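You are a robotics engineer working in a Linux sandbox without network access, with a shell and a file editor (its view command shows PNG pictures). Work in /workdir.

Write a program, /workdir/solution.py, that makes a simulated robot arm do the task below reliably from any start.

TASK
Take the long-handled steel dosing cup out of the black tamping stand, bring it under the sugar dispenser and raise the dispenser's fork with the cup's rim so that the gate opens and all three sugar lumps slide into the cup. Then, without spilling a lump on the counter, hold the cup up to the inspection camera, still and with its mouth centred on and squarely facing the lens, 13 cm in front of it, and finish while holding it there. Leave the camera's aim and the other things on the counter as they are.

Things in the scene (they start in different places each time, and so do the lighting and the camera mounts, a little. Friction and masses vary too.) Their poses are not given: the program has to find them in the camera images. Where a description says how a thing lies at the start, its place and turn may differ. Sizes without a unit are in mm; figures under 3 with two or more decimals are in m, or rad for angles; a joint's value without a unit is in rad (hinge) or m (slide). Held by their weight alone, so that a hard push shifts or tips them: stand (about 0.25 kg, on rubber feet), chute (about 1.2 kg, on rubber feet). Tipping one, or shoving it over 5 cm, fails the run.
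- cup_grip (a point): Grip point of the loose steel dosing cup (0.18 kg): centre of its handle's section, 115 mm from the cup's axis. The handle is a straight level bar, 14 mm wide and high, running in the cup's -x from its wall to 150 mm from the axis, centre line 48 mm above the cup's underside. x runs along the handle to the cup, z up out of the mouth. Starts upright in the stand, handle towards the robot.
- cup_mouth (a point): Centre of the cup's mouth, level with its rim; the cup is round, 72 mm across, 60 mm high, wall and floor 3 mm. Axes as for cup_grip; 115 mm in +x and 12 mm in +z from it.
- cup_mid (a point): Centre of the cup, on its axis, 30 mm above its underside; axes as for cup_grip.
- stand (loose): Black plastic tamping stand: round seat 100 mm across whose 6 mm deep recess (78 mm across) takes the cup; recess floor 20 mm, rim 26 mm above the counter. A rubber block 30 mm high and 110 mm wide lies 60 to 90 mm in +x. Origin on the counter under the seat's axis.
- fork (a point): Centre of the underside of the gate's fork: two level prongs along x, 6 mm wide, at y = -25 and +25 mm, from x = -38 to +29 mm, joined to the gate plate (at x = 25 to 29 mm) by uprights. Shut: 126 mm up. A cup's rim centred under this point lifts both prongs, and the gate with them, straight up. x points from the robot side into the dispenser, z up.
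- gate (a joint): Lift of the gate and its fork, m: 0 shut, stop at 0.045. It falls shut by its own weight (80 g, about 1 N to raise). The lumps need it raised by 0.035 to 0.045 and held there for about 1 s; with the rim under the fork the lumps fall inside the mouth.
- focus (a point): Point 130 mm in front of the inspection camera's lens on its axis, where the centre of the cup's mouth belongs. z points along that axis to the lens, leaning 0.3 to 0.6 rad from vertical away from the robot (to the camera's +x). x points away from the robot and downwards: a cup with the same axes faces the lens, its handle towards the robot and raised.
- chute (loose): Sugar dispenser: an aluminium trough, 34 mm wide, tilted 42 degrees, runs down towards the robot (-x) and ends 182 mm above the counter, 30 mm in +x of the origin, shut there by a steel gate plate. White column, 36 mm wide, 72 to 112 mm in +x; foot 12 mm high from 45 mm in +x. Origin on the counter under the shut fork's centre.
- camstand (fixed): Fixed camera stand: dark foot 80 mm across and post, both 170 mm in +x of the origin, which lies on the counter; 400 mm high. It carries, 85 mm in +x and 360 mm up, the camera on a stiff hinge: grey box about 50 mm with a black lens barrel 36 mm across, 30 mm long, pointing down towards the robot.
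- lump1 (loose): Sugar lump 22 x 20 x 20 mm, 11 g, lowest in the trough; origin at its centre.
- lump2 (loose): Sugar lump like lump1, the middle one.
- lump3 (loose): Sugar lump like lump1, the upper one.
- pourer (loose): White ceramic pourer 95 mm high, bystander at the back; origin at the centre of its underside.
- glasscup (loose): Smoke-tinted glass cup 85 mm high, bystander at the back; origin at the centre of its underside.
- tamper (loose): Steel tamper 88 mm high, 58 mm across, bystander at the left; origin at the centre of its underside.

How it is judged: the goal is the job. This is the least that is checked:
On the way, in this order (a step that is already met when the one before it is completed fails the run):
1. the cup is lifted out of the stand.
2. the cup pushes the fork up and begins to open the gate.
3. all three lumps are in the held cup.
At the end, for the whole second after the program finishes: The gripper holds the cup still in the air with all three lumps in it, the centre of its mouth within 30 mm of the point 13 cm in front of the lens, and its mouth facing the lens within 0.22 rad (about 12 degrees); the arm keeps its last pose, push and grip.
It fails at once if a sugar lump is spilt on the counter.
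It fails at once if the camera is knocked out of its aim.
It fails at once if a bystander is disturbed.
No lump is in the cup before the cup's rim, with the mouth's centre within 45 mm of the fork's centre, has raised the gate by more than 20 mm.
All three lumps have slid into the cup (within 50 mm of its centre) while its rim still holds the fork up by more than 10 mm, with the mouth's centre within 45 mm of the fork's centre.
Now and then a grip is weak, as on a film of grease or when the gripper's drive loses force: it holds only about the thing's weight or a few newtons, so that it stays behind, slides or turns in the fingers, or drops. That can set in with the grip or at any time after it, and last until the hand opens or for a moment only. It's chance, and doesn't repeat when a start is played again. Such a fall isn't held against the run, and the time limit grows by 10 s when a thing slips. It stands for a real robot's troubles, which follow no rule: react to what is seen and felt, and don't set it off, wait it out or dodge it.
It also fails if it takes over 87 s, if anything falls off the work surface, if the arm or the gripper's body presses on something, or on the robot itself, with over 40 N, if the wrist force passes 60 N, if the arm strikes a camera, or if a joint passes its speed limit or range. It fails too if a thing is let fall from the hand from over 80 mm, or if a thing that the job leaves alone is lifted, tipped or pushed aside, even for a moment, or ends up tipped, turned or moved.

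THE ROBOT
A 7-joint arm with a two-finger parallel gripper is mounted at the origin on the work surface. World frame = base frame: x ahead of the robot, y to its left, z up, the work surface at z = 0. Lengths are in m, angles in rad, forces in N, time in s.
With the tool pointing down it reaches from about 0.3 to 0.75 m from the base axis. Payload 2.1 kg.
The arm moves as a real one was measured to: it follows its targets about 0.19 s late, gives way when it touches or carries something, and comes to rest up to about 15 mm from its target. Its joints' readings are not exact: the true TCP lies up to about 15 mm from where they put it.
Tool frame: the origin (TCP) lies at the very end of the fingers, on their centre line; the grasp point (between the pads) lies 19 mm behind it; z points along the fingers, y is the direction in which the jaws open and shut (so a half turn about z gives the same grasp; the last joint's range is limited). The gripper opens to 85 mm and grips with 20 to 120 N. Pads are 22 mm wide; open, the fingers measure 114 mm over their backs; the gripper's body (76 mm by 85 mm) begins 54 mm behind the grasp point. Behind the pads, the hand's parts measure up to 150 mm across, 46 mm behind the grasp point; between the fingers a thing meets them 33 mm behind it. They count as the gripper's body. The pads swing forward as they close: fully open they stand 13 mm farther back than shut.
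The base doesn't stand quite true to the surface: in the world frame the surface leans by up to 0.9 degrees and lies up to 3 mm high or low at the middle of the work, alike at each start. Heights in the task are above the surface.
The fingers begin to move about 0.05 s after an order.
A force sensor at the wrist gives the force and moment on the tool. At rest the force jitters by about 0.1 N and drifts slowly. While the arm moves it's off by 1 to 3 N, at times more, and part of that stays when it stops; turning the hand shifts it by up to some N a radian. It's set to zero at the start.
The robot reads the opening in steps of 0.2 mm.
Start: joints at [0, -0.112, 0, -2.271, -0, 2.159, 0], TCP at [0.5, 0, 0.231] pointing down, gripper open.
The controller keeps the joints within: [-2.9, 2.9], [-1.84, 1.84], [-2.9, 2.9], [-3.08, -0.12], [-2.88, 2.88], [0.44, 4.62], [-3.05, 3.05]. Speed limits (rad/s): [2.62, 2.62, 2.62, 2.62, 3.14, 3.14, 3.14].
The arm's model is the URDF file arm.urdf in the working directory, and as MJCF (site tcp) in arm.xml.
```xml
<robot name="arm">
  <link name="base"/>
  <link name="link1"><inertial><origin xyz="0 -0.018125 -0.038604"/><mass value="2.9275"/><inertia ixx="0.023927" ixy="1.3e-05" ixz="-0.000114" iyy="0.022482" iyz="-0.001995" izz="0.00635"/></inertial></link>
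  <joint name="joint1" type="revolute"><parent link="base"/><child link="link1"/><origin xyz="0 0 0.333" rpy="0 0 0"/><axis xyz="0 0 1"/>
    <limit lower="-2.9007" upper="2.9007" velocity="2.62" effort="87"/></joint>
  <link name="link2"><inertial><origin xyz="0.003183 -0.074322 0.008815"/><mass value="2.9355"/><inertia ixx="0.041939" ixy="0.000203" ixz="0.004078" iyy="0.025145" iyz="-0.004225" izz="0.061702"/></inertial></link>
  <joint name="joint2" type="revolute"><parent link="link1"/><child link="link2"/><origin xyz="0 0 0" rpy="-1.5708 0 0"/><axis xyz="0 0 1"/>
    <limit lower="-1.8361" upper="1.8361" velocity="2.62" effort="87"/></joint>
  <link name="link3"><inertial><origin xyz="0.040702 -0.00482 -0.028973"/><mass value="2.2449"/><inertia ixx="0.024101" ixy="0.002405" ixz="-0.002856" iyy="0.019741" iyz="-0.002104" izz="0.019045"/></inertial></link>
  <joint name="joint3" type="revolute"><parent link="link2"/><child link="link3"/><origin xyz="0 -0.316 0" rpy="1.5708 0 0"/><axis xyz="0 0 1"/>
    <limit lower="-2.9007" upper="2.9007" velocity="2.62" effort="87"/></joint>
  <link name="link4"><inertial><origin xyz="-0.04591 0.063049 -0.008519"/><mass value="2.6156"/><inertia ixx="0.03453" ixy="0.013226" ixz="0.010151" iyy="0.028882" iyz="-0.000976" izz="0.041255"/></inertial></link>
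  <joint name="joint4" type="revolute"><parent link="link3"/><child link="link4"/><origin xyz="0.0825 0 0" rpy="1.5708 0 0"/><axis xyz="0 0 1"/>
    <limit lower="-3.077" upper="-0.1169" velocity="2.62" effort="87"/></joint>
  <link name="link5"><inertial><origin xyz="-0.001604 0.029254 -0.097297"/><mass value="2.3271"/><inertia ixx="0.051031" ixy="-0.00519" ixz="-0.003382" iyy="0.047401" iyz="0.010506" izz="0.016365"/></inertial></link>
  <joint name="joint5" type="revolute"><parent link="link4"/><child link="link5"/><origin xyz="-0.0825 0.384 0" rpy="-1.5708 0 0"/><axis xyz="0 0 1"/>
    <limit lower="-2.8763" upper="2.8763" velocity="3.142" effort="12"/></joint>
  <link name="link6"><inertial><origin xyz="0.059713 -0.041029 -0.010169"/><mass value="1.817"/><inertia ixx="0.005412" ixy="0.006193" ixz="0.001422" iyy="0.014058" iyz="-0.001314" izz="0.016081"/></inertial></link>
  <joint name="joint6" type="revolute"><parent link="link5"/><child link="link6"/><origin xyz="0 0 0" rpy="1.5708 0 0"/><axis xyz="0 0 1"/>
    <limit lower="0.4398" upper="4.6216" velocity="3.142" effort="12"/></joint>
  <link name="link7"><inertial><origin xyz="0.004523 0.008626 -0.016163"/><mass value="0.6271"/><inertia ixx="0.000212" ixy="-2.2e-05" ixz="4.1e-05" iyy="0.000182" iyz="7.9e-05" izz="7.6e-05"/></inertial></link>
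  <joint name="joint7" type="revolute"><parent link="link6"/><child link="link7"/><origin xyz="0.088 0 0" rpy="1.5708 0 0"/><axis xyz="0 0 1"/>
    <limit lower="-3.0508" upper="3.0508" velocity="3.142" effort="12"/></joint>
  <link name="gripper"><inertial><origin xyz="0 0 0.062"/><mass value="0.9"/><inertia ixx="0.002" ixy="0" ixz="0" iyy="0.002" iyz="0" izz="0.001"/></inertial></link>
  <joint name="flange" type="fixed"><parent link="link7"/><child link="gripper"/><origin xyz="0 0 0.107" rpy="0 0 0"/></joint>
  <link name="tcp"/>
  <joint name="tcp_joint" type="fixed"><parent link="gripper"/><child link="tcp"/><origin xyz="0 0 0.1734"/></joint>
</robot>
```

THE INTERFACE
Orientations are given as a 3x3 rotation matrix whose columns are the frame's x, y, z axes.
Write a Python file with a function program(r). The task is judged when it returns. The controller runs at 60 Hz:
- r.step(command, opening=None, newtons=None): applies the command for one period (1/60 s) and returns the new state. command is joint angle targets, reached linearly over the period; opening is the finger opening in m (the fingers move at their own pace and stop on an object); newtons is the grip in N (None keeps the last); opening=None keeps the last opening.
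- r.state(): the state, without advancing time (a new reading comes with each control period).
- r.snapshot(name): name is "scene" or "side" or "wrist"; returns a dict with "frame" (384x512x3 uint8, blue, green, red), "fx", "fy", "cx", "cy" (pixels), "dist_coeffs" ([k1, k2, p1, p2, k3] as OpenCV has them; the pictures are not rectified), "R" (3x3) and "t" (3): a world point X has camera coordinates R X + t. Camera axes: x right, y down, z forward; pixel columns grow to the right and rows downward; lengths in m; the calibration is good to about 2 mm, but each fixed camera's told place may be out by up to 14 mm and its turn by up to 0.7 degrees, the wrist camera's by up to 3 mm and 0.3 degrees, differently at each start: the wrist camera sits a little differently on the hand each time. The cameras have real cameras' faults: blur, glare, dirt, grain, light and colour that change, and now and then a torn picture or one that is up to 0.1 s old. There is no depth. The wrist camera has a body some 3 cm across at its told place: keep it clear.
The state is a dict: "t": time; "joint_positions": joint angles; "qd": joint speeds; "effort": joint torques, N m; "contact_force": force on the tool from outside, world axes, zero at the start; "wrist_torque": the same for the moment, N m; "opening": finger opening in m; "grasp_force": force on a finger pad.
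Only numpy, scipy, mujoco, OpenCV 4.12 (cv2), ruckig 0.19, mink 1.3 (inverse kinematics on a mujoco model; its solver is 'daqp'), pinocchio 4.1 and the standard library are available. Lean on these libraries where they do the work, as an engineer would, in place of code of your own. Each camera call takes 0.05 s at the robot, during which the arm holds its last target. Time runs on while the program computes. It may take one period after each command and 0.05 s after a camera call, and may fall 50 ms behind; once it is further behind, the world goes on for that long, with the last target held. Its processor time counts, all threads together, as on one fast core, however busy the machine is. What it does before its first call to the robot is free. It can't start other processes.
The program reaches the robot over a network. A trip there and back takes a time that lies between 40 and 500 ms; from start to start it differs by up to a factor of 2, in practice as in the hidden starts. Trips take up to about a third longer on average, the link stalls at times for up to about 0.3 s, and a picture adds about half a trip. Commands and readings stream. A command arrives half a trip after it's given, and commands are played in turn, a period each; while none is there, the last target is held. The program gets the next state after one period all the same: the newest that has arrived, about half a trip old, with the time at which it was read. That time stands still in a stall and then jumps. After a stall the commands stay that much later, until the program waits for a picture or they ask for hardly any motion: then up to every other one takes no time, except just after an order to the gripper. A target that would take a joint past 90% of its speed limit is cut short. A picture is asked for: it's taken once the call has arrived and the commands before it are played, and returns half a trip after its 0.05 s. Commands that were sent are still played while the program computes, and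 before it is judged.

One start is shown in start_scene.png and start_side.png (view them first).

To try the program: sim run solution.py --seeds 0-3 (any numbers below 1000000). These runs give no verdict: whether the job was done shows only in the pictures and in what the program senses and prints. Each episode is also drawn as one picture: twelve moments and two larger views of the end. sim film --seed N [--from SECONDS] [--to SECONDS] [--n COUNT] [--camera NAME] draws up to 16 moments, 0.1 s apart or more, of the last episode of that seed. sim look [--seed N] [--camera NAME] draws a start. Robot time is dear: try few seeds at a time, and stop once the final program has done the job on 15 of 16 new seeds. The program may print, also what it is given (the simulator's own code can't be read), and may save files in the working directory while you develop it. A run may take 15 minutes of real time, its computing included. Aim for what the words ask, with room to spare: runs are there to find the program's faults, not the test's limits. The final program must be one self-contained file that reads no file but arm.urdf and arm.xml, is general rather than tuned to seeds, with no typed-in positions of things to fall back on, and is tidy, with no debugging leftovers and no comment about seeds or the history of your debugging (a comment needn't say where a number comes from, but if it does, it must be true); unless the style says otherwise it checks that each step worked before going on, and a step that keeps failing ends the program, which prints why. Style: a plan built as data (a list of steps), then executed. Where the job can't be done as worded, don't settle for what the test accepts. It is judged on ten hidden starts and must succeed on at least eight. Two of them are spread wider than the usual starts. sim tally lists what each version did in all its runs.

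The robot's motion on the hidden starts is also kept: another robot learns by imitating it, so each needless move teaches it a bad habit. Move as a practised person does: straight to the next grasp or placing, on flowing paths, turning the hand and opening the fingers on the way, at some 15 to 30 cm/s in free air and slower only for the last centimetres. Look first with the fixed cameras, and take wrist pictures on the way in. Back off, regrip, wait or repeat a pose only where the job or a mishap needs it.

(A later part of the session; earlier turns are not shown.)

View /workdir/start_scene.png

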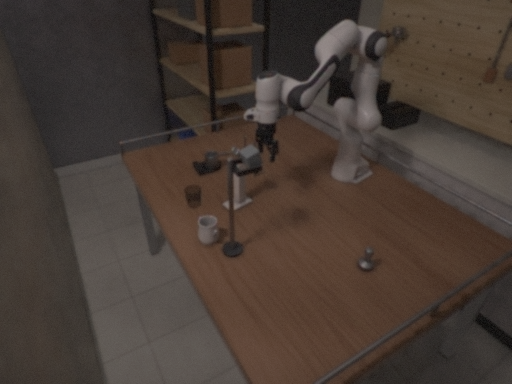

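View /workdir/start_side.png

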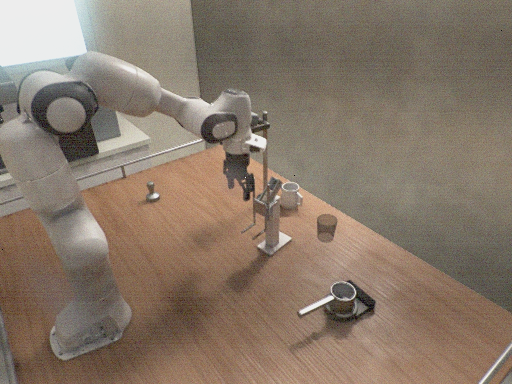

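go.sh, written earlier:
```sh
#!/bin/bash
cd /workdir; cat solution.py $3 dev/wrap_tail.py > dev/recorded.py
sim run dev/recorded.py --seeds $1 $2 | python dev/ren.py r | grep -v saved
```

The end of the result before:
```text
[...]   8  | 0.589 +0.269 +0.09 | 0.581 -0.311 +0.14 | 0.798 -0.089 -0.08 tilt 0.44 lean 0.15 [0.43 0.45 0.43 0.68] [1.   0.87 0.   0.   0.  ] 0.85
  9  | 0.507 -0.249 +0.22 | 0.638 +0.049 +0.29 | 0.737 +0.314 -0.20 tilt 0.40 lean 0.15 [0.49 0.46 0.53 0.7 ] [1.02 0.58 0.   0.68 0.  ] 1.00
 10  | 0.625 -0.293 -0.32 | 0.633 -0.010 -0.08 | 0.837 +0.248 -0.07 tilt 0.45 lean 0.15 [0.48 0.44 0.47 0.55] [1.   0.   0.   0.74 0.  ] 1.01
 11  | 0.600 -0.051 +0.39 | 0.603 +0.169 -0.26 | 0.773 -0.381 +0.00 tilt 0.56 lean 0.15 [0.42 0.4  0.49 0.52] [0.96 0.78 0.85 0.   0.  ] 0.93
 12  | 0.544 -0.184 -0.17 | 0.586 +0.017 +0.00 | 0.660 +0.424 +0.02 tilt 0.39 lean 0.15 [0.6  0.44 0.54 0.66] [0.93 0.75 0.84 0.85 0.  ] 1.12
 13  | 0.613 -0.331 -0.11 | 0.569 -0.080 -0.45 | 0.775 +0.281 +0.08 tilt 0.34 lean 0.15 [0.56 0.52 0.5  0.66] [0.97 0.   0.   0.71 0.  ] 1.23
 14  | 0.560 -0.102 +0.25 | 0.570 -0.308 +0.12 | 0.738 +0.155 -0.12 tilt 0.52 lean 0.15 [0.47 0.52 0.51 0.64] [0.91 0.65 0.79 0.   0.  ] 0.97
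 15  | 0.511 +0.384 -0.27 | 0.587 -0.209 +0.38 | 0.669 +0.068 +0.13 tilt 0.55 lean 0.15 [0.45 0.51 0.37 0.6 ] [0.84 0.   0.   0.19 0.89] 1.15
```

```bash
cd /workdir && cat -n solution.py
```

```bash
cd /workdir && cat dev/go.sh dev/wrap_tail.py; cat dev/sig.py; cat dev/fits.py; ls data pics | head -100; sim tally
```

```text
     1	"""Take the dosing cup, fill it at the sugar dispenser and hold it up to the inspection camera.
     2	
     3	Scene fits wireframes of the things to the pictures, Arm follows smooth paths, and Job holds the steps
     4	that PLAN, at the end of the file, puts in order. Poses are 4x4 matrices; the cup's frame is that of its mouth.
     5	"""
     6	from collections import Counter, deque, namedtuple
     7	
     8	import cv2
     9	import mink
    10	import mujoco
    11	import numpy as np
    12	from ruckig import ControlInterface, InputParameter, OutputParameter, Result, Ruckig
    13	from scipy.interpolate import BPoly, CubicSpline
    14	from scipy.ndimage import gaussian_filter1d, minimum_filter1d
    15	from scipy.optimize import least_squares
    16	from scipy.spatial.transform import Rotation
    17	
    18	cv2.setNumThreads(1)
    19	
    20	MM = 1e-3
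    21	PERIOD = 1 / 60
    22	AXES = np.eye(3)
    23	UP = AXES[2]
    24	
    25	
    26	class Failed(Exception):
    27	    """A step did not do what it should."""
    28	
    29	
    30	def pose(position=(0, 0, 0), yaw=0.0, pitch=0.0):
    31	    matrix = np.eye(4)
    32	    matrix[:3, :3], matrix[:3, 3] = Rotation.from_euler("ZY", [yaw, pitch]).as_matrix(), position
    33	    return matrix
    34	
    35	
    36	def shifted(frame, offset):
    37	    """The frame moved by an offset in world axes."""
    38	    return pose(offset) @ frame
    39	
    40	
    41	def heading(frame):
    42	    return np.arctan2(-frame[0, 1], frame[1, 1])
    43	
    44	
    45	def mismatch(frame, other):
    46	    """Distance between two frames, and the angle between their z axes."""
    47	    return np.linalg.norm(frame[:3, 3] - other[:3, 3]), np.arccos(min(frame[:3, 2] @ other[:3, 2], 1))
    48	
    49	
    50	def ease(u):
    51	    u = np.clip(u, 0, 1)
    52	    return u * u * (3 - 2 * u)
    53	
    54	
    55	def body_pose(data, name):
    56	    matrix, body = np.eye(4), data.body(name)
    57	    matrix[:3, :3], matrix[:3, 3] = body.xmat.reshape(3, 3), body.xpos
    58	    return matrix
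    59	
    60	
    61	# ---------------------------------------------------------------- shapes
    62	
    63	SLIDE, HINGE = mujoco.mjtJoint.mjJNT_SLIDE, mujoco.mjtJoint.mjJNT_HINGE
    64	BOX, CYLINDER, CAPSULE = mujoco.mjtGeom.mjGEOM_BOX, mujoco.mjtGeom.mjGEOM_CYLINDER, mujoco.mjtGeom.mjGEOM_CAPSULE
    65	SOLID, HULL, LINE, ABSENT = range(4)     # geom groups: a hull only hides things, a line is only seen
    66	
    67	
    68	def box(x0, x1, y0, y1, z0, z1, group=SOLID):
    69	    low, high = MM * np.array([x0, y0, z0]), MM * np.array([x1, y1, z1])
    70	    return dict(type=BOX, pos=(low + high) / 2, size=np.maximum(abs(high - low) / 2, 1e-5), group=group)
    71	
    72	
    73	def pair(x0, x1, y0, y1, z0, z1, group=SOLID):
    74	    return [box(x0, x1, side * y0, side * y1, z0, z1, group) for side in (-1, 1)]
    75	
    76	
    77	def drum(radius, z0, z1, group=SOLID):
    78	    return dict(type=CYLINDER, pos=[0, 0, MM * (z0 + z1) / 2], group=group,
    79	                size=[MM * radius, max(MM * (z1 - z0) / 2, 1e-5), 0])
    80	
    81	
    82	def limb(radius, start, end):
    83	    return dict(type=CAPSULE, fromto=MM * np.r_[start, end], size=[MM * radius, 0, 0], group=HULL)
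    84	
    85	
    86	def rigid(shift, turn):
    87	    """Six freedoms with the given standard deviations."""
    88	    spread = np.r_[np.broadcast_to(shift, 3), np.broadcast_to(turn, 3)]
    89	    return [(SLIDE if k < 3 else HINGE, k % 3, spread[k]) for k in range(6)]
    90	
    91	
    92	BOWL = [drum(36, -60, 0), drum(33, 0, 0, LINE)]
    93	HANDLE = [box(-150, -36, -6.9, 6.9, -18, -6), dict(drum(10, 0, 4), pos=[-0.152, 0, -0.012], quat=[1, 0, 1, 0])]
    94	ON_COUNTER = [(SLIDE, 0, 0.05), (SLIDE, 1, 0.05), (HINGE, 2, 0.3)]
    95	
    96	# Name, parent, place in the parent (mm), freedoms (kind, axis, standard deviation) and parts (mm).
    97	# Sizes that the task doesn't give were measured in close wrist pictures.
    98	BODIES = [
    99	    ("counter", "world", (500, 0, 0), [(SLIDE, 2, 0.002), (HINGE, 0, 0.008), (HINGE, 1, 0.008)],
   100	     [box(-700, 700, -900, 900, -110, -10, HULL)]),
   101	    ("stand", "counter", (0, 0, 0), ON_COUNTER,
   102	     [drum(50, 1, 26), drum(39, 26, 26, LINE), box(60, 90, -55, 55, 1, 30), box(14, 60, -55, 55, 1, 15)]),
   103	    ("cup", "stand", (0, 0, 80), rigid((0.001, 0.001, 0.0003), (0.002, 0.002, 0.2)), BOWL),
   104	    ("handle", "cup", (0, 0, 0), [], HANDLE),
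   105	    ("column", "counter", (0, 0, 0), ON_COUNTER, []),
   106	    ("chute", "column", (-100, 0, 0), [],
   107	     [box(45, 165, -35, 35, 3.5, 12), box(72, 112, -18, 18, 12, 213)] + pair(31.5, 35.5, 27, 35, 164, 304)),
   108	    ("trough", "chute", (30, 0, 182), [], [box(0, 124, -17, 17, -4, 24)]),
   109	    ("gate", "chute", (0, 0, 126), [(SLIDE, 2, 1e-5)],
   110	     [box(25, 29, -28, 28, 54, 104)] + pair(-38, 29, 22, 28, 0, 4.5) + pair(25, 29, 22, 28, 4.5, 54)),
   111	    ("post", "counter", (0, 0, 0), ON_COUNTER, [drum(40, 0, 10), drum(9, 10, 400)]),
   112	    ("bracket", "post", (-85, 0, 360), [], [box(61, 77, -32, 32, -10, 10)] + pair(-13, 77, 32, 40, -10, 10)),
   113	    ("head", "bracket", (0, 0, 0), [(HINGE, 1, 0.12)], [box(-24, 24, -28, 28, 0, 55), drum(18, -30, 0)]),
   114	    ("pads", "gripper", (0, 0, 0), [], pair(-10, -10, 43, 50, 157, 157, LINE)
   115	     + pair(-8, 8, 42.7, 42.7, 157, 157, LINE) + pair(11, 11, 42.7, 42.7, 134, 152, LINE)),
   116	    ("grip", "gripper", (0, 0, 0), rigid((0.002, 0.0003, 0.002), (0.004, 0.015, 0.004)), []),
   117	    ("held", "grip", (115, 0, 12), [], BOWL + HANDLE),
   118	    ("side", "world", (0, 0, 0), rigid(0.007, 0.006), []),
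   119	    ("scene", "world", (0, 0, 0), rigid(0.007, 0.006), []),
   120	    ("wrist", "gripper", (0, 0, 0), rigid(0.002, 0.003), []),
   121	]
   122	ARM_HULL = {
   123	    "world": [limb(95, (-20, 0, 0), (0, 0, 60)), limb(70, (0, 0, 60), (0, 0, 333))],
   124	    "link2": [limb(68, (0, 0, -65), (0, 0, 65)), limb(66, (0, 0, 0), (0, -270, 0))],
   125	    "link4": [limb(62, (0, 0, -55), (0, 0, 55)), limb(62, (0, 0, 0), (-82, 110, 0))],
   126	    "link5": [limb(60, (0, 0, -270), (0, 15, -180)), limb(48, (0, 30, -180), (0, 80, 0))],
   127	    "link6": [limb(54, (0, 0, -10), (0, 0, 60)), limb(50, (88, 38, 0), (88, -60, 0))],
   128	    "link7": [limb(32, (0, 0, 80), (42, 42, 80))],
   129	    "gripper": [drum(42, 0, 95, HULL), limb(22, (0, -45, 95), (0, 45, 95)), limb(16, (0, 0, 100), (0, 0, 160))],
   130	}
   131	# Each thing as the pieces (groups of bodies) that are laid over a picture as one.
   132	PIECES = {"stand": [("stand",)], "cup": [("cup",), ("handle",)], "column": [("chute", "trough", "gate")],
   133	          "post": [("post",), ("bracket", "head")], "held": [("held",)], "pads": [("pads",)]}
   134	# For the search: the bodies that stand on each foot, the foot's radius, and whether it is dark (-1) or white (1).
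   135	FOOTPRINTS = {"stand": (("stand", "cup", "handle"), 0.06, -1), "column": (("chute", "trough", "gate"), 0.045, 1),
   136	              "post": (("post", "bracket", "head"), 0.04, -1)}
   137	NAMES = {"stand": "stand", "cup": "cup", "column": "dispenser", "post": "camera stand", "held": "held cup"}
   138	HEAD_TILT = 0.45
   139	JOINT_OFFSET = [0.007, 0.007, 0.007, 0.008, 0.014, 0.014, 0.014]
   140	JOINT_PLAY = [0.001, 0.001, 0.001, 0.001, 0.002, 0.002, 0.002]
   141	EDGE_NOISE = 1.2     # pixels; generous, as neighbouring samples err alike
   142	
   143	
   144	def edge_samples(kind, size):
   145	    """Rows of point, step and flank along a part's edges. A drum's flanks depend on where it is seen from."""
   146	    step = np.clip(size.max() / 5, 2 * MM, 6 * MM)
   147	
   148	    def along(half):
   149	        count = round(2 * half / step)
   150	        return half * ((2 * np.arange(count) + 1) / max(count, 1) - 1)
   151	
   152	    def sides(half):
   153	        return (half, -half) if half > 0.1 * MM else (0,)
   154	
   155	    rows = []
   156	    if kind == BOX:
   157	        for a, b, c in ((0, 1, 2), (1, 2, 0), (2, 0, 1)):
   158	            rows += [np.r_[u * AXES[a] + v * AXES[b] + w * AXES[c], step * AXES[a], 0]
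   159	                     for v in sides(size[b]) for w in sides(size[c]) for u in along(size[a])]
   160	    else:
   161	        rows += [[size[0] * np.cos(a), size[0] * np.sin(a), z, -step * np.sin(a), step * np.cos(a), 0, 0]
   162	                 for z in sides(size[1]) for a in along(np.pi * size[0]) / size[0]]
   163	        rows += [[0, 0, z, 0, 0, step, flank] for flank in sides(size[0]) for z in along(size[1])]
   164	    return np.array(rows)
   165	
   166	
   167	# ---------------------------------------------------------------- pictures
   168	
   169	class Picture:
   170	    """A rectified picture as maps of brightness and redness in units of their noise."""
   171	
   172	    def __init__(self, name, shot, joints):
   173	        self.name, self.joints = name, joints
   174	        self.focal, self.centre = np.array([shot["fx"], shot["fy"]]), np.array([shot["cx"], shot["cy"]])
   175	        frame = shot["frame"]
   176	        if np.any(shot["dist_coeffs"]):
   177	            matrix = np.array([[shot["fx"], 0, shot["cx"]], [0, shot["fy"], shot["cy"]], [0, 0, 1]])
   178	            frame = cv2.undistort(frame, matrix, np.asarray(shot["dist_coeffs"], float))
   179	        self.frame = frame
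   180	        self.size = np.array(frame.shape[1::-1])
   181	        light = cv2.GaussianBlur(frame.astype(np.float32), (0, 0), 0.6)
   182	        light = cv2.log(light + np.float32(0.15 * light[::8, ::8].mean() + 1))
   183	        maps = cv2.transform(light, np.float32([[0.2, 0.5, 0.3], [-1, 0, 1]]))
   184	        grain = np.median(abs(maps[1::4, 1::4] - maps[:-1:4, 1::4]), axis=(0, 1))
   185	        self.grain = np.hypot(grain, np.float32([0.012, 0.008]))
   186	        self.maps = maps / self.grain
   187	
   188	        # Edge directions as (cos 2a, sin 2a) of the normal, faded where edges are faint.
   189	        self.scale = 2 if name == "wrist" else 1
   190	        maps = cv2.pyrDown(self.maps) if name == "wrist" else self.maps
   191	        gx, gy = (cv2.Sobel(maps, cv2.CV_32F, *order, scale=1 / 8) for order in ((1, 0), (0, 1)))
   192	        xx, yy, xy = (product[..., 0] + product[..., 1] for product in (gx * gx, gy * gy, gx * gy))
   193	        field = cv2.GaussianBlur(cv2.merge([xx - yy, 2 * xy, xx + yy]), (0, 0), 0.7)
   194	        energy = 0.5 * field[..., 2] + 0.5 * cv2.blur(field[..., 2], (5, 5)) + 6
   195	        self.border = 40
   196	        self.directions = cv2.copyMakeBorder(field[..., :2] / energy[..., None], *[self.border] * 4,
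   197	                                             cv2.BORDER_CONSTANT)
   198	
   199	    def slide(self, outline, reach):
   200	        """An outline's agreement with the picture for each shift within reach, and those shifts."""
   201	        n = round(reach / self.scale)
   202	        windows = np.lib.stride_tricks.sliding_window_view(self.directions, (2 * n + 1, 2 * n + 1), axis=(0, 1))
   203	        u, v = np.round(outline.pixels / self.scale).astype(int).T + self.border - n
   204	        nx, ny = outline.normals.T
   205	        wanted = np.float32(outline.weights * [nx * nx - ny * ny, 2 * nx * ny]).T
   206	        steps = self.scale * np.arange(-n, n + 1)
   207	        return np.tensordot(wanted, windows[v, u], 2).ravel(), np.dstack(np.meshgrid(steps, steps)).reshape(-1, 2)
   208	
   209	    def edges(self, outline, reach):
   210	        """Distance along each normal to the clearest edge within reach, and how far to trust it (0 to 1)."""
   211	        steps = np.arange(-reach - 1, reach + 1.1, 0.5)
   212	        tangents = outline.normals[:, ::-1] * (-1, 1)
   213	        profile = 0
   214	        for aside in (-1.2, 0, 1.2):
   215	            grid = np.float32((outline.pixels + aside * tangents)[:, None] + steps[:, None] * outline.normals[:, None])
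   216	            profile = profile + cv2.remap(self.maps, grid, None, cv2.INTER_LINEAR, borderMode=cv2.BORDER_REPLICATE) / 3
   217	        slope, steps = np.linalg.norm(profile[:, 2:] - profile[:, :-2], axis=2), steps[2:-2]
   218	        before, here, after = slope[:, :-2], slope[:, 1:-1], slope[:, 2:]
   219	        trust = here ** 2 / (here ** 2 + 9) * (here >= before) * (here >= after)
   220	        pick = np.arange(len(slope)), (trust * here ** 0.25 * np.exp(-(steps / reach) ** 2)).argmax(axis=1)
   221	        before, here, after = before[pick], here[pick], after[pick]
   222	        fraction = np.clip((before - after) / (2 * (before - 2 * here + after) - 1e-6), -0.5, 0.5)
   223	        return steps[pick[1]] + 0.5 * fraction, trust[pick]
   224	
   225	
   226	# ---------------------------------------------------------------- what is where
   227	
   228	Outline = namedtuple("Outline", "points bodies pixels normals weights")
   229	
   230	
   231	def distinct(spots, apart=0.04):
   232	    kept = []
   233	    for spot in spots:
   234	        if all(np.linalg.norm(np.subtract(spot, other)) > apart for other in kept):
   235	            kept.append(np.array(spot))
   236	    return kept
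   237	
   238	
   239	class Scene:
   240	    """A wireframe model of the things, the arm and the cameras.
   241	
   242	    All that is unknown (the things' places, the errors of the cameras and of the joints' readings) is a joint of
   243	    this model. An iterated Kalman filter fits them together to the edges in the pictures. Its state is the
   244	    model's joints (for the arm, the offsets of the readings), followed by the arm's play at its present pose."""
   245	
   246	    def __init__(self):
   247	        spec = mujoco.MjSpec.from_file("arm.xml")
   248	        for name, parent, place, freedoms, parts in BODIES:
   249	            body = spec.body(parent).add_body(name=name, pos=MM * np.array(place), mass=1, inertia=[1, 1, 1],
   250	                                              ipos=UP, explicitinertial=True)
   251	            for kind, axis, _ in freedoms:
   252	                body.add_joint(type=kind, axis=AXES[axis])
   253	            for part in parts:
   254	                body.add_geom(**part)
   255	        for name, parts in ARM_HULL.items():
   256	            for part in parts:
   257	                spec.body(name).add_geom(**part)
   258	        self.model = model = spec.compile()
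   259	        self.data = mujoco.MjData(model)
   260	        self.mount("trough", pose(model.body("trough").pos, pitch=-np.radians(42)))
   261	        self.mount("head", pose(pitch=HEAD_TILT))
   262	
   263	        self.spread = np.r_[JOINT_OFFSET, np.zeros(model.nq - 7), JOINT_PLAY]
   264	        for name, _, _, freedoms, _ in BODIES:
   265	            self.spread[self.freedoms(name)] = [freedom[2] for freedom in freedoms]
   266	        self.mean, self.cov = np.zeros(model.nq + 7), np.diag(self.spread ** 2)
< truncated lines 267-887 >
...:
   888	        """Poses and speeds that go straight by lead_out, and on along a clear curve that ends along `arrive`."""
   889	        start, tool = self.planned(), self.tool()
   890	        clear, length = shifted(start, lead_out), np.linalg.norm(lead_out)
   891	        line = straight(start, clear, round(length / 0.002) + 1)[:-1]
   892	        way = goal[:3, 3] - clear[:3, 3]
   893	        curve = route(clear, goal, 0.025 * lead_out / length if length else way / 12, way / 10 + arrive, tool,
   894	                      self.balls(), self.scene.obstacles())
   895	        return np.r_[line, curve], np.r_[np.full(len(line), CAREFUL), np.full(len(curve), FAST)]
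   896	
   897	    def carry(self, goal, arrive):
   898	        """Take the cup off its support or down from the fork, and on to the goal. Stop if it slips."""
   899	        start, fork = self.planned(), self.fork_pose(0)
   900	        above_fork = start[2, 3] + CUP_RADIUS * abs(start[2, 0]) - fork[2, 3]
   901	        at_fork = np.linalg.norm((start - fork)[:2, 3]) < 0.05 and above_fork > -0.008
   902	        rise = 0.018 if self.resting else -above_fork - 0.012 if at_fork else 0.0
   903	        free_at = start[2, 3] + (0.008 if self.resting else rise + 0.008)
   904	        self.load()
   905	        usual = self.tare if self.resting else None
   906	        free, alarms, self.resting = rise == 0, 0, False
   907	        self.trail = deque([start[:2, 3]], maxlen=40)
   908	
   909	        def watch():
   910	            nonlocal usual, free, alarms
   911	            cup, excess = self.where("held"), self.arm.readings[-1].excess
   912	            free = free or (cup[2, 3] - free_at) * rise > 0
   913	            if alarms < 3:
   914	                self.trail.append(cup[:2, 3])
   915	                if free:
   916	                    usual = excess if usual is None else usual
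   917	                    alarms = alarms + 1 if abs(excess - usual) > 0.11 else 0
   918	                    usual += 0.04 * (excess - usual)
   919	                alarms = 3 if self.shifted_in_hand() else alarms
   920	            return HALT if alarms == 3 else None
   921	
   922	        self.move(*self.curve_to(goal, rise * UP, arrive), watch)
   923	        self.arm.settle()
   924	        require(watch() != HALT, "the cup slipped")
   925	
   926	    def check_seat(self, goal):
   927	        """The cup must hang in the fingers alone, and straight enough for the hand to bring it to the goal."""
   928	        self.load()
   929	        self.squeeze = self.arm.state["grasp_force"]
   930	        require(self.pinched() and self.squeeze > 60, "the grip is weak or empty")
   931	        reach = wrist_distance(goal @ np.linalg.inv(self.tool()))
   932	        require(self.droop() < (0.9 if self.filled else max(0.36, self.lean + 0.1))
   933	                and WRIST_RANGE[0] - 0.015 < reach < WRIST_RANGE[1] + 0.02, "the cup has turned too far in the fingers")
   934	
   935	    # The job's steps
   936	
   937	    def find_things(self):
   938	        wrist, *fixed = self.look(ALL_CAMERAS)
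   939	        self.scene.search(fixed)
   940	        self.fit(fixed, ("stand", "column", "post"), ("cup",))
   941	        self.scene.update([wrist], ("pads", "stand", "cup", "column", "post"))
   942	        cups = np.array([self.where("cup"), self.fork_pose(-UNDER_FORK), self.fork_pose(GATE_LIFT), self.focus_pose()])
   943	        self.trail, self.last_heading = [cups[0, :2, 3]], heading(cups[0])
   944	
   945	        def strain(lean):
   946	            """A slight lean keeps the wrist off the camera; more or less of it brings far or near poses in reach."""
   947	            reach = wrist_distance(cups @ GRIP_IN_CUP @ pose(pitch=-lean) @ np.linalg.inv(GRASP))
   948	            return abs(reach - np.clip(reach, *WRIST_RANGE)).max() + 0.01 * abs(lean - 0.15)
   949	
   950	        self.lean = min(np.arange(0, 0.36, 0.025), key=strain)
   951	
   952	    def come_over_handle(self):
   953	        self.move(*self.curve_to(shifted(self.grasp_pose(), HOVER * UP), 0 * UP, -0.015 * UP))
   954	        self.arm.settle()
   955	        self.fit(self.look(("wrist",)), ("cup",), ("pads", "stand", "column", "post"))
   956	        self.arm.trim()
   957	
   958	    def grip_handle(self):
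   959	        self.arm.fingers(HALF_OPEN)
   960	        self.move(sidle(self.planned(), self.grasp_pose(), 0.7), CLOSE_IN)
   961	        self.tare = self.arm.excess(0.3)
   962	        self.arm.fingers(0)
   963	        self.arm.hold(1.2, until=lambda: self.arm.state["grasp_force"] > 100)
   964	        self.arm.hold(0.08)
   965	        self.squeeze = self.arm.state["grasp_force"]
   966	        require(self.pinched() and self.squeeze > 60, "the fingers have no firm hold of the handle")
   967	        seat = np.linalg.inv(self.where("gripper") @ GRASP) @ self.where("cup") @ GRIP_IN_CUP
   968	        self.scene.take_cup(GRASP @ pose(seat[:3, 3] * (1, 0, 1), pitch=np.arcsin(-seat[2, 0])))
   969	        self.resting = True
   970	
   971	    def carry_to_fork(self):
   972	        goal = self.fork_pose(-UNDER_FORK)
   973	        self.carry(goal, 0.03 * goal[:3, 0])
   974	        self.fit(self.look(ALL_CAMERAS), ("column", "held"), ("stand", "post"))
   975	        self.arm.trim()
   976	        require(not self.shifted_in_hand(), "the cup slipped")
   977	        require(mismatch(self.where("held"), self.fork_pose(-UNDER_FORK))[0] < 0.014, "the cup is not under the fork")
   978	
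   979	    def raise_fork(self):
   980	        """Rise until the fork is felt and by the gate's lift from there, and hold while the lumps fall."""
   981	        start, goal, spare = self.planned(), self.fork_pose(GATE_LIFT), 0.015
   982	        poses = sidle(start, shifted(goal, spare * UP), 0.22)
   983	        since, droop, touch, slipped = self.arm.state["t"], self.droop(), None, False
   984	
   985	        def watch():
   986	            nonlocal touch, slipped
   987	            readings = [reading for reading in self.arm.readings if reading.t > since]
   988	            if touch is None and len(readings) > 6:
   989	                usual = np.median([reading.excess for reading in readings])
   990	                slipped = slipped or self.shifted_in_hand()
   991	                if min(readings[-1].excess, readings[-2].excess) > usual + 0.06 and not slipped:
   992	                    last_free = next(reading for reading in readings[::-1] if reading.pitch < usual + 0.05)
   993	                    touch = self.where("held", last_free.joints)[2, 3]
   994	                    self.load(GATE_WEIGHT)
   995	            height = goal[2, 3] - 0.005 if touch is None else touch + GATE_LIFT
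   996	            return HALT if slipped else np.interp(height, poses[:, 2, 3], np.arange(len(poses)))
   997	
   998	        self.move(poses, RAISING, watch)
   999	        self.arm.hold(0.6)
  1000	        require(not slipped, "the cup slipped")
  1001	        require(touch is not None, "the fork was not felt")
  1002	        lift = self.where("held")[2, 3] - touch
  1003	        jolts = np.diff([reading.pitch for reading in self.arm.readings
  1004	                         if reading.t > since and self.where("held", reading.joints)[2, 3] > touch + 0.024])
  1005	        self.landed = self.landed or self.shifted_in_hand() or abs(jolts).max(initial=0) > 0.1
  1006	
  1007	        pictures = self.look(ALL_CAMERAS)
  1008	        self.scene.reseat(pictures, np.arange(0, 0.31, 0.03), MM)
  1009	        self.scene.set_gate(lift - RIM_UNDER_PRONGS * (self.droop() - droop))
  1010	        try:
  1011	            self.fit(pictures, ("held",), ("column", "stand", "post"))
  1012	        finally:
  1013	            self.scene.set_gate(0)
  1014	        lift -= RIM_UNDER_PRONGS * (self.droop() - droop)
  1015	        print(f"gate held {lift / MM:.0f} mm up")
  1016	        require(lift > GATE_CLEAR, "the gate did not stay clear of the lumps")
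  1017	        require(self.landed, "no lump was felt to fall")
  1018	        self.filled = True
  1019	        self.check_seat(self.focus_pose())
  1020	
  1021	    def carry_to_camera(self):
  1022	        goal = self.focus_pose()
  1023	        self.carry(goal, 0.02 * goal[:3, 0])
  1024	
  1025	    def face_lens(self):
  1026	        self.fit(self.look(ALL_CAMERAS), ("post", "held"), ("column", "stand"))
  1027	        distance, angle = mismatch(self.where("held"), self.focus_pose())
  1028	        if distance > 0.007 or angle > 0.05:
  1029	            self.arm.trim()
  1030	            self.move(straight(self.planned(), self.focus_pose()), CAREFUL)
  1031	            self.arm.hold(0.3)
  1032	        self.arm.hold(0.1)
  1033	        require(not self.shifted_in_hand(), "the cup slipped")
  1034	        distance, angle = mismatch(self.where("held"), self.focus_pose())
  1035	        require(distance < 0.012 and angle < 0.08, "the cup is not squarely in front of the lens")
  1036	        print(f"holding the cup {distance / MM:.0f} mm and {angle:.2f} rad from the camera's focus, as seen")
  1037	
  1038	    # Steps for mishaps
  1039	
  1040	    def inspect_grip(self):
  1041	        """See how the cup sits in the fingers now, and whether the job can go on with that."""
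  1042	        self.arm.hold(0.3)
  1043	        require(self.pinched(), "the cup is gone from the fingers")
  1044	        pictures = self.look(ALL_CAMERAS)
  1045	        self.scene.reseat(pictures, np.arange(-0.1, 1.7, 0.04) + self.lean - self.droop(), 0.004)
  1046	        self.fit(pictures, ("held",))
  1047	        self.check_seat(self.focus_pose() if self.filled else self.fork_pose(0))
  1048	        self.arm.hold(0.2)
  1049	        require(self.arm.excess(0.1) - self.tare > -0.12, "the fingers no longer carry the cup")
  1050	
  1051	    def set_cup_down(self):
  1052	        """Lower the cup until its front edge touches, then ease the grip and let the handle down until it is level."""
  1053	        if not self.pinched():
  1054	            return
  1055	        cup, hand, stand = self.planned(), self.where("gripper", self.arm.wanted), self.where("stand")
  1056	        front, yaw = np.array([CUP_RADIUS, 0, -CUP_HEIGHT, 1]), heading(cup)
  1057	        level = pose(cup[:3, 3], yaw)
  1058	        level = shifted(level, (cup @ front - level @ front)[:3])
  1059	        if np.linalg.norm((level - stand)[:2, 3]) < 0.025:
  1060	            level[:3, 3] = (stand @ (0, 0, 0.08, 1))[:3]
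  1061	        else:
  1062	            level[:3, 3] = self.free_spot(level)
  1063	        edge, tilt = shifted(pose(yaw=yaw), (level @ front)[:3]), max(np.arctan2(-cup[2, 0], cup[2, 2]), 0)
  1064	        grips = [(edge @ pose(pitch=pitch) @ pose(-front[:3]) @ GRIP_IN_CUP)[:3, 3] for pitch in np.linspace(tilt, 0, 30)]
  1065	        cups = np.array([shifted(cup, grip - (cup @ GRIP_IN_CUP)[:3, 3]) for grip in grips])
  1066	        self.move(sidle(cup, cups[0], 0.7), CAREFUL)
  1067	        self.arm.load = NO_LOAD
  1068	        self.arm.fingers(0, 20)
  1069	        self.move(cups, CAREFUL)
  1070	        self.arm.settle()
  1071	        self.trail = [level[:2, 3]]
  1072	
  1073	    def free_spot(self, level):
  1074	        """The nearest place, no farther out, where a cup with this heading can stand on the bare counter."""
  1075	        offsets = np.mgrid[-0.2:0.001:0.02, -0.14:0.141:0.02, 0:1].reshape(3, -1).T
  1076	        spots = np.r_[level[:2, 3], self.where("counter")[2, 3] + CUP_HEIGHT] + offsets
  1077	        cups = np.array([shifted(level, spot - level[:3, 3]) for spot in spots])
  1078	        balls = MM * np.array(CUP_BALLS + [(-115, y, -12, 20) for y in (-45, 0, 45)])
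  1079	        gaps = clearances(self.scene.obstacles(), balls[:, :3] @ level[:3, :3].T + spots[:, None], balls[:, 3])
  1080	        reach = wrist_distance(cups @ GRIP_IN_CUP @ pose(pitch=-self.lean) @ np.linalg.inv(GRASP))
  1081	        cramped = (gaps[1:].min(axis=0) < 0.02) | (reach < WRIST_RANGE[0])
  1082	        return spots[np.argmin(np.linalg.norm(offsets, axis=1) + cramped)]
  1083	
  1084	    def let_go(self):
  1085	        if self.scene.holding:
  1086	            self.last_heading = heading(self.where("held"))
  1087	        self.scene.set_holding(False)
  1088	        self.arm.load = NO_LOAD
  1089	        self.arm.fingers(OPEN)
  1090	        self.arm.hold(1.2, until=lambda: self.arm.state["opening"] > HALF_OPEN + 0.02)
  1091	        require(self.arm.state["opening"] > HALF_OPEN, "the fingers did not open")
  1092	        start = self.planned()
  1093	        above = pose((*start[:2, 3], max(start[2, 3], 0.05 + HOVER)), heading(start), -self.lean)
  1094	        self.move(straight(start, above), CLOSE_IN)
  1095	        self.arm.settle()
  1096	
  1097	    def find_cup(self):
  1098	        pictures = self.look(ALL_CAMERAS)
  1099	        self.scene.search_cup(pictures, distinct(self.trail), self.last_heading)
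  1100	        self.fit(pictures, ("cup",), ("stand",))
  1101	        self.scene.forget(self.scene.freedoms("cup"), (0.008, 0.008, 0.006, 0.03, 0.06, 0.08))
  1102	
  1103	
  1104	# ---------------------------------------------------------------- the plan
  1105	
  1106	# When a step fails, the steps that mend it are run, and then the step again unless they take its place.
  1107	Step = namedtuple("Step", "name run mend again", defaults=((), True))
  1108	
  1109	FIND_CUP = Step("find the cup", Job.find_cup)
  1110	LET_GO = Step("let go and rise", Job.let_go)
  1111	COME_OVER = Step("come over the handle", Job.come_over_handle, [FIND_CUP])
  1112	GRIP = Step("grip the handle", Job.grip_handle, [LET_GO, COME_OVER])
  1113	INSPECT = Step("inspect the grip", Job.inspect_grip,
  1114	               [Step("set the cup down", Job.set_cup_down), LET_GO, FIND_CUP, COME_OVER, GRIP], again=False)
  1115	TO_FORK = Step("carry the cup under the fork", Job.carry_to_fork, [INSPECT])
  1116	TO_CAMERA = Step("carry the cup to the camera", Job.carry_to_camera, [INSPECT])
  1117	
  1118	PLAN = [
  1119	    Step("find the things", Job.find_things),
  1120	    COME_OVER,
  1121	    GRIP,
  1122	    TO_FORK,
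  1123	    Step("raise the fork", Job.raise_fork, [INSPECT, TO_FORK]),
  1124	    TO_CAMERA,
  1125	    Step("face the lens", Job.face_lens, [INSPECT, TO_CAMERA]),
  1126	]
  1127	TRIES = 4
  1128	
  1129	
  1130	def program(r):
  1131	    job, todo, failures = Job(r), deque(PLAN), Counter()
  1132	    while todo:
  1133	        step = todo.popleft()
  1134	        try:
  1135	            step.run(job)
  1136	        except Failed as trouble:
  1137	            failures[step.name] += 1
  1138	            print(f"{job.arm.state['t']:.1f} s, {step.name}: {trouble}")
  1139	            if failures[step.name] == TRIES:
  1140	                print(f"giving up: '{step.name}' failed {TRIES} times")
  1141	                return
  1142	            todo.extendleft(reversed([*step.mend, step] if step.again else step.mend))
```

```text
#!/bin/bash
cd /workdir; cat solution.py $3 dev/wrap_tail.py > dev/recorded.py
sim run dev/recorded.py --seeds $1 $2 | python dev/ren.py r | grep -v saved


# ---- development recorder (not part of solution.py)
import sys as _sys, pickle as _pk, time as _tm, traceback as _tb
if '_inject' not in globals(): _inject=lambda s,o,n:(o,n)
class _Rec:
    def __init__(s, r): s.r=r; s.log=[]; s.pics=[]; s.job=None; s.ups=[]; s.marks=[]
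    def state(s): return s.r.state()
    def step(s, c, opening=None, newtons=None):
        opening,newtons=_inject(s,opening,newtons); st=s.r.step(c,opening,newtons); f=_sys._getframe(1)
        while f.f_back and f.f_back.f_code.co_name!='program': f=f.f_back
        if not s.marks or s.marks[-1][1]!=f.f_code.co_name: s.marks.append((st['t'],f.f_code.co_name,len(s.log)))
        rd=s.job.arm.readings
        s.log.append((np.array(c),s.job.arm.wanted.copy(),st,opening,rd[-1].excess if rd else 0)); return st
    def snapshot(s,n):
        p=s.r.snapshot(n); s.pics.append((n,p,s.r.state())); return p
_program=program
def program(r):
    rec=_Rec(r); J=Job.__init__; U=Scene.update
    def init(self,*a):
        J(self,*a); rec.job=self
    def upd(self,pictures,things,*a,**k):
        before=(self.mean.copy(),self.cov.copy(),self.model.body_pos.copy(),self.model.body_quat.copy(),self.model.geom_group.copy(),self.holding)
        out=U(self,pictures,things,*a,**k)
        idx=[max(i for i,q in enumerate(rec.pics) if q[0]==p.name) for p in pictures]
        rec.ups.append(dict(t=r.state()['t'],idx=idx,joints=[p.joints for p in pictures],things=things,before=before,mean=self.mean.copy(),cov=self.cov.copy(),out=out)); return out
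    Job.__init__=init; Scene.update=upd
    try: _program(rec)
    except Exception: print(_tb.format_exc())
    print('end t',r.state()['t'])
    i=int(abs(rec.pics[0][1]['t'][0])*1e9)%1000000
    _pk.dump(dict(log=rec.log,pics=rec.pics,ups=rec.ups,marks=rec.marks),open(f'data/tmp_{i}.pkl','wb')); print('saved',f'data/tmp_{i}.pkl')
import sys
from kin import *; from plot import plot
d=L('r'+sys.argv[1]); log=d['log']; t=np.array([l[2]['t'] for l in log]); g=lambda k:np.array([l[2][k] for l in log])
Q=g('joint_positions'); W=np.array([l[1] for l in log]); 
def cup(q):
    p,R=fk(q); return p+R@[.115,0,-.015]
P=np.array([cup(q) for q in Q]); PW=np.array([cup(q) for q in W]); R=np.array([fk(q)[1] for q in Q])
T=g('wrist_torque')-np.cross(R@[.0237,.0686,1.2925],[0,0,-1])+np.cross(np.diag([1,-1,-1])@[.0237,.0686,1.2925],[0,0,-1]); Tt=np.einsum('nij,ni->nj',R,T)
m=(t>float(sys.argv[2]))&(t<float(sys.argv[3])) if len(sys.argv)>2 else t>0
marks=[(a,b[:12]) for a,b,_ in d['marks'] if b not in('look','move','travel')]
dl=11; E=np.clip(P-np.vstack([PW[:1]]*dl+[PW[:-dl]]),-.012,.012)*1000
plot('pics/z.png',[('cup z, wanted',t[m],np.c_[P[:,2],PW[:,2]][m]),('cup err mm',t[m],E[m]),('speed',t[m],(np.linalg.norm(np.gradient(P,axis=0),axis=1)*60).clip(0,.4)[m]),('F',t[m],g('contact_force')[m]),('T tool',t[m],Tt[m]),('grasp N/100, opening*10',t[m],np.c_[g('grasp_force')/100,g('opening')*10][m])],marks=marks,H=250)
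for u in d['ups']:
    i=min(np.searchsorted(t,u['t'])-1,len(t)-1); print(round(u['t'],1),{k:round(float(v),2) for k,v in u['out'].items()},(u['mean'][:7]*1000).round(1), ((cup(u['joints'][-1])-PW[i])*1000).round(1),((u['joints'][-1]-W[i])*1000).round(0))
import sys; sys.path.insert(0,'/workdir')
import solution as S
from kin import *
from viz import sheet
def restore(s,u,after=True):
    s.mean,s.cov,s.model.body_pos[:],s.model.body_quat[:],_,s.holding=[np.copy(x) for x in u['before']]; s.set_holding(bool(s.holding))
    if after: s.mean=u['mean'].copy(); s.cov=u['cov'].copy()
def tile(s,p,things,centre,label,half=55,out=480,plain=False):
    s.arrange(p.joints); c=s.project(p,s.frame(centre)[None,:3,3]+(0,0,.03))[0] if p.name!='wrist' else np.array([235,220]); 
    if p.name=='wrist': half=190 if not s.holding else 90
    k=out/2/half; A=np.float32([[k,0,out/2-k*c[0]],[0,k,out/2-k*c[1]]]); im=cv2.warpAffine(p.frame,A,(out,out),flags=cv2.INTER_CUBIC).astype(np.float32)
    im=np.uint8(np.clip(im/np.percentile(im,99)*240,0,255))
    if not plain:
      for a in s.outline(p,sum([q for t in things for q in S.PIECES[t]],())).pixels[::1 if p.name=='wrist' else 2]@A[:,:2].T+A[:,2]: cv2.circle(im,tuple(np.round(a*8).astype(int)),7,(0,255,0),-1,cv2.LINE_AA,3)
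    cv2.putText(im,label,(5,20),0,.6,(0,255,255),2); return im
if __name__=='__main__':
  ims=[]
  for seed in sys.argv[1].split(','):
    d=L('r'+seed); s=S.Scene()
    for u in d['ups'][int(sys.argv[2]) if len(sys.argv)>2 else 2:]:
        restore(s,u)
        print(seed,round(u['t'],1),'grip',s.mean[s.freedoms('grip')].round(4),'gate',s.mean[s.freedoms('gate')],'tilt',s.mean[s.freedoms('head')]+.45,'mount',s.mean[s.freedoms('wrist')].round(4))
        for i,q in zip(u['idx'],u['joints']):
            n,shot,_=d['pics'][i]; ims.append(tile(s,S.Picture(n,shot,q),u['things'],'held' if s.holding else 'cup',f"{seed} {n} {u['t']:.1f}"))
  sheet('pics/z.png',ims,4)
data:
r4.pkl
r5.pkl
r6.pkl
r7.pkl
rslow4.pkl
rslow5.pkl
s0.pkl
s1.pkl
s10.pkl
s11.pkl
s12.pkl
s13.pkl
s14.pkl
s15.pkl
s2.pkl
s3.pkl
s4.pkl
s5.pkl
s6.pkl
s7.pkl
s8.pkl
s9.pkl
survey11.pkl

pics:
cam.png
chute.png
cup.png
film_17_11.png
film_19_4.png
film_19_5.png
film_21_4.png
film_21_5.png
film_25_4.png
film_25_5.png
film_25_6.png
film_25_7.png
look_1.png
m_scene.png
m_side.png
m_wrist.png
part_0_5.png
part_1_5.png
z.png
z2.png
version 1, dev/cap0.py: 2 runs, on seeds 0-1; peak wrist force 0 N, highest fall 0 mm, largest shift of a thing to be left alone 0 mm
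version 2, dev/cap0.py: 14 runs, on seeds 2-15; peak wrist force 0 N, highest fall 0 mm, largest shift of a thing to be left alone 0 mm
version 3, dev/survey.py: 1 runs, on seeds 11; peak wrist force 2 N, highest fall 0 mm, largest shift of a thing to be left alone 0 mm
version 4, dev/recorded.py: 2 runs, on seeds 4-5; peak wrist force 3 N, highest fall 65 mm, largest shift of a thing to be left alone 0 mm
version 5, dev/recorded.py: 2 runs, on seeds 4-5; peak wrist force 3 N, highest fall 60 mm, largest shift of a thing to be left alone 0 mm
version 6, dev/recorded.py: 4 runs, on seeds 4-7; peak wrist force 4 N, highest fall 58 mm, largest shift of a thing to be left alone 0 mm
The program as it stands hasn't run.
```

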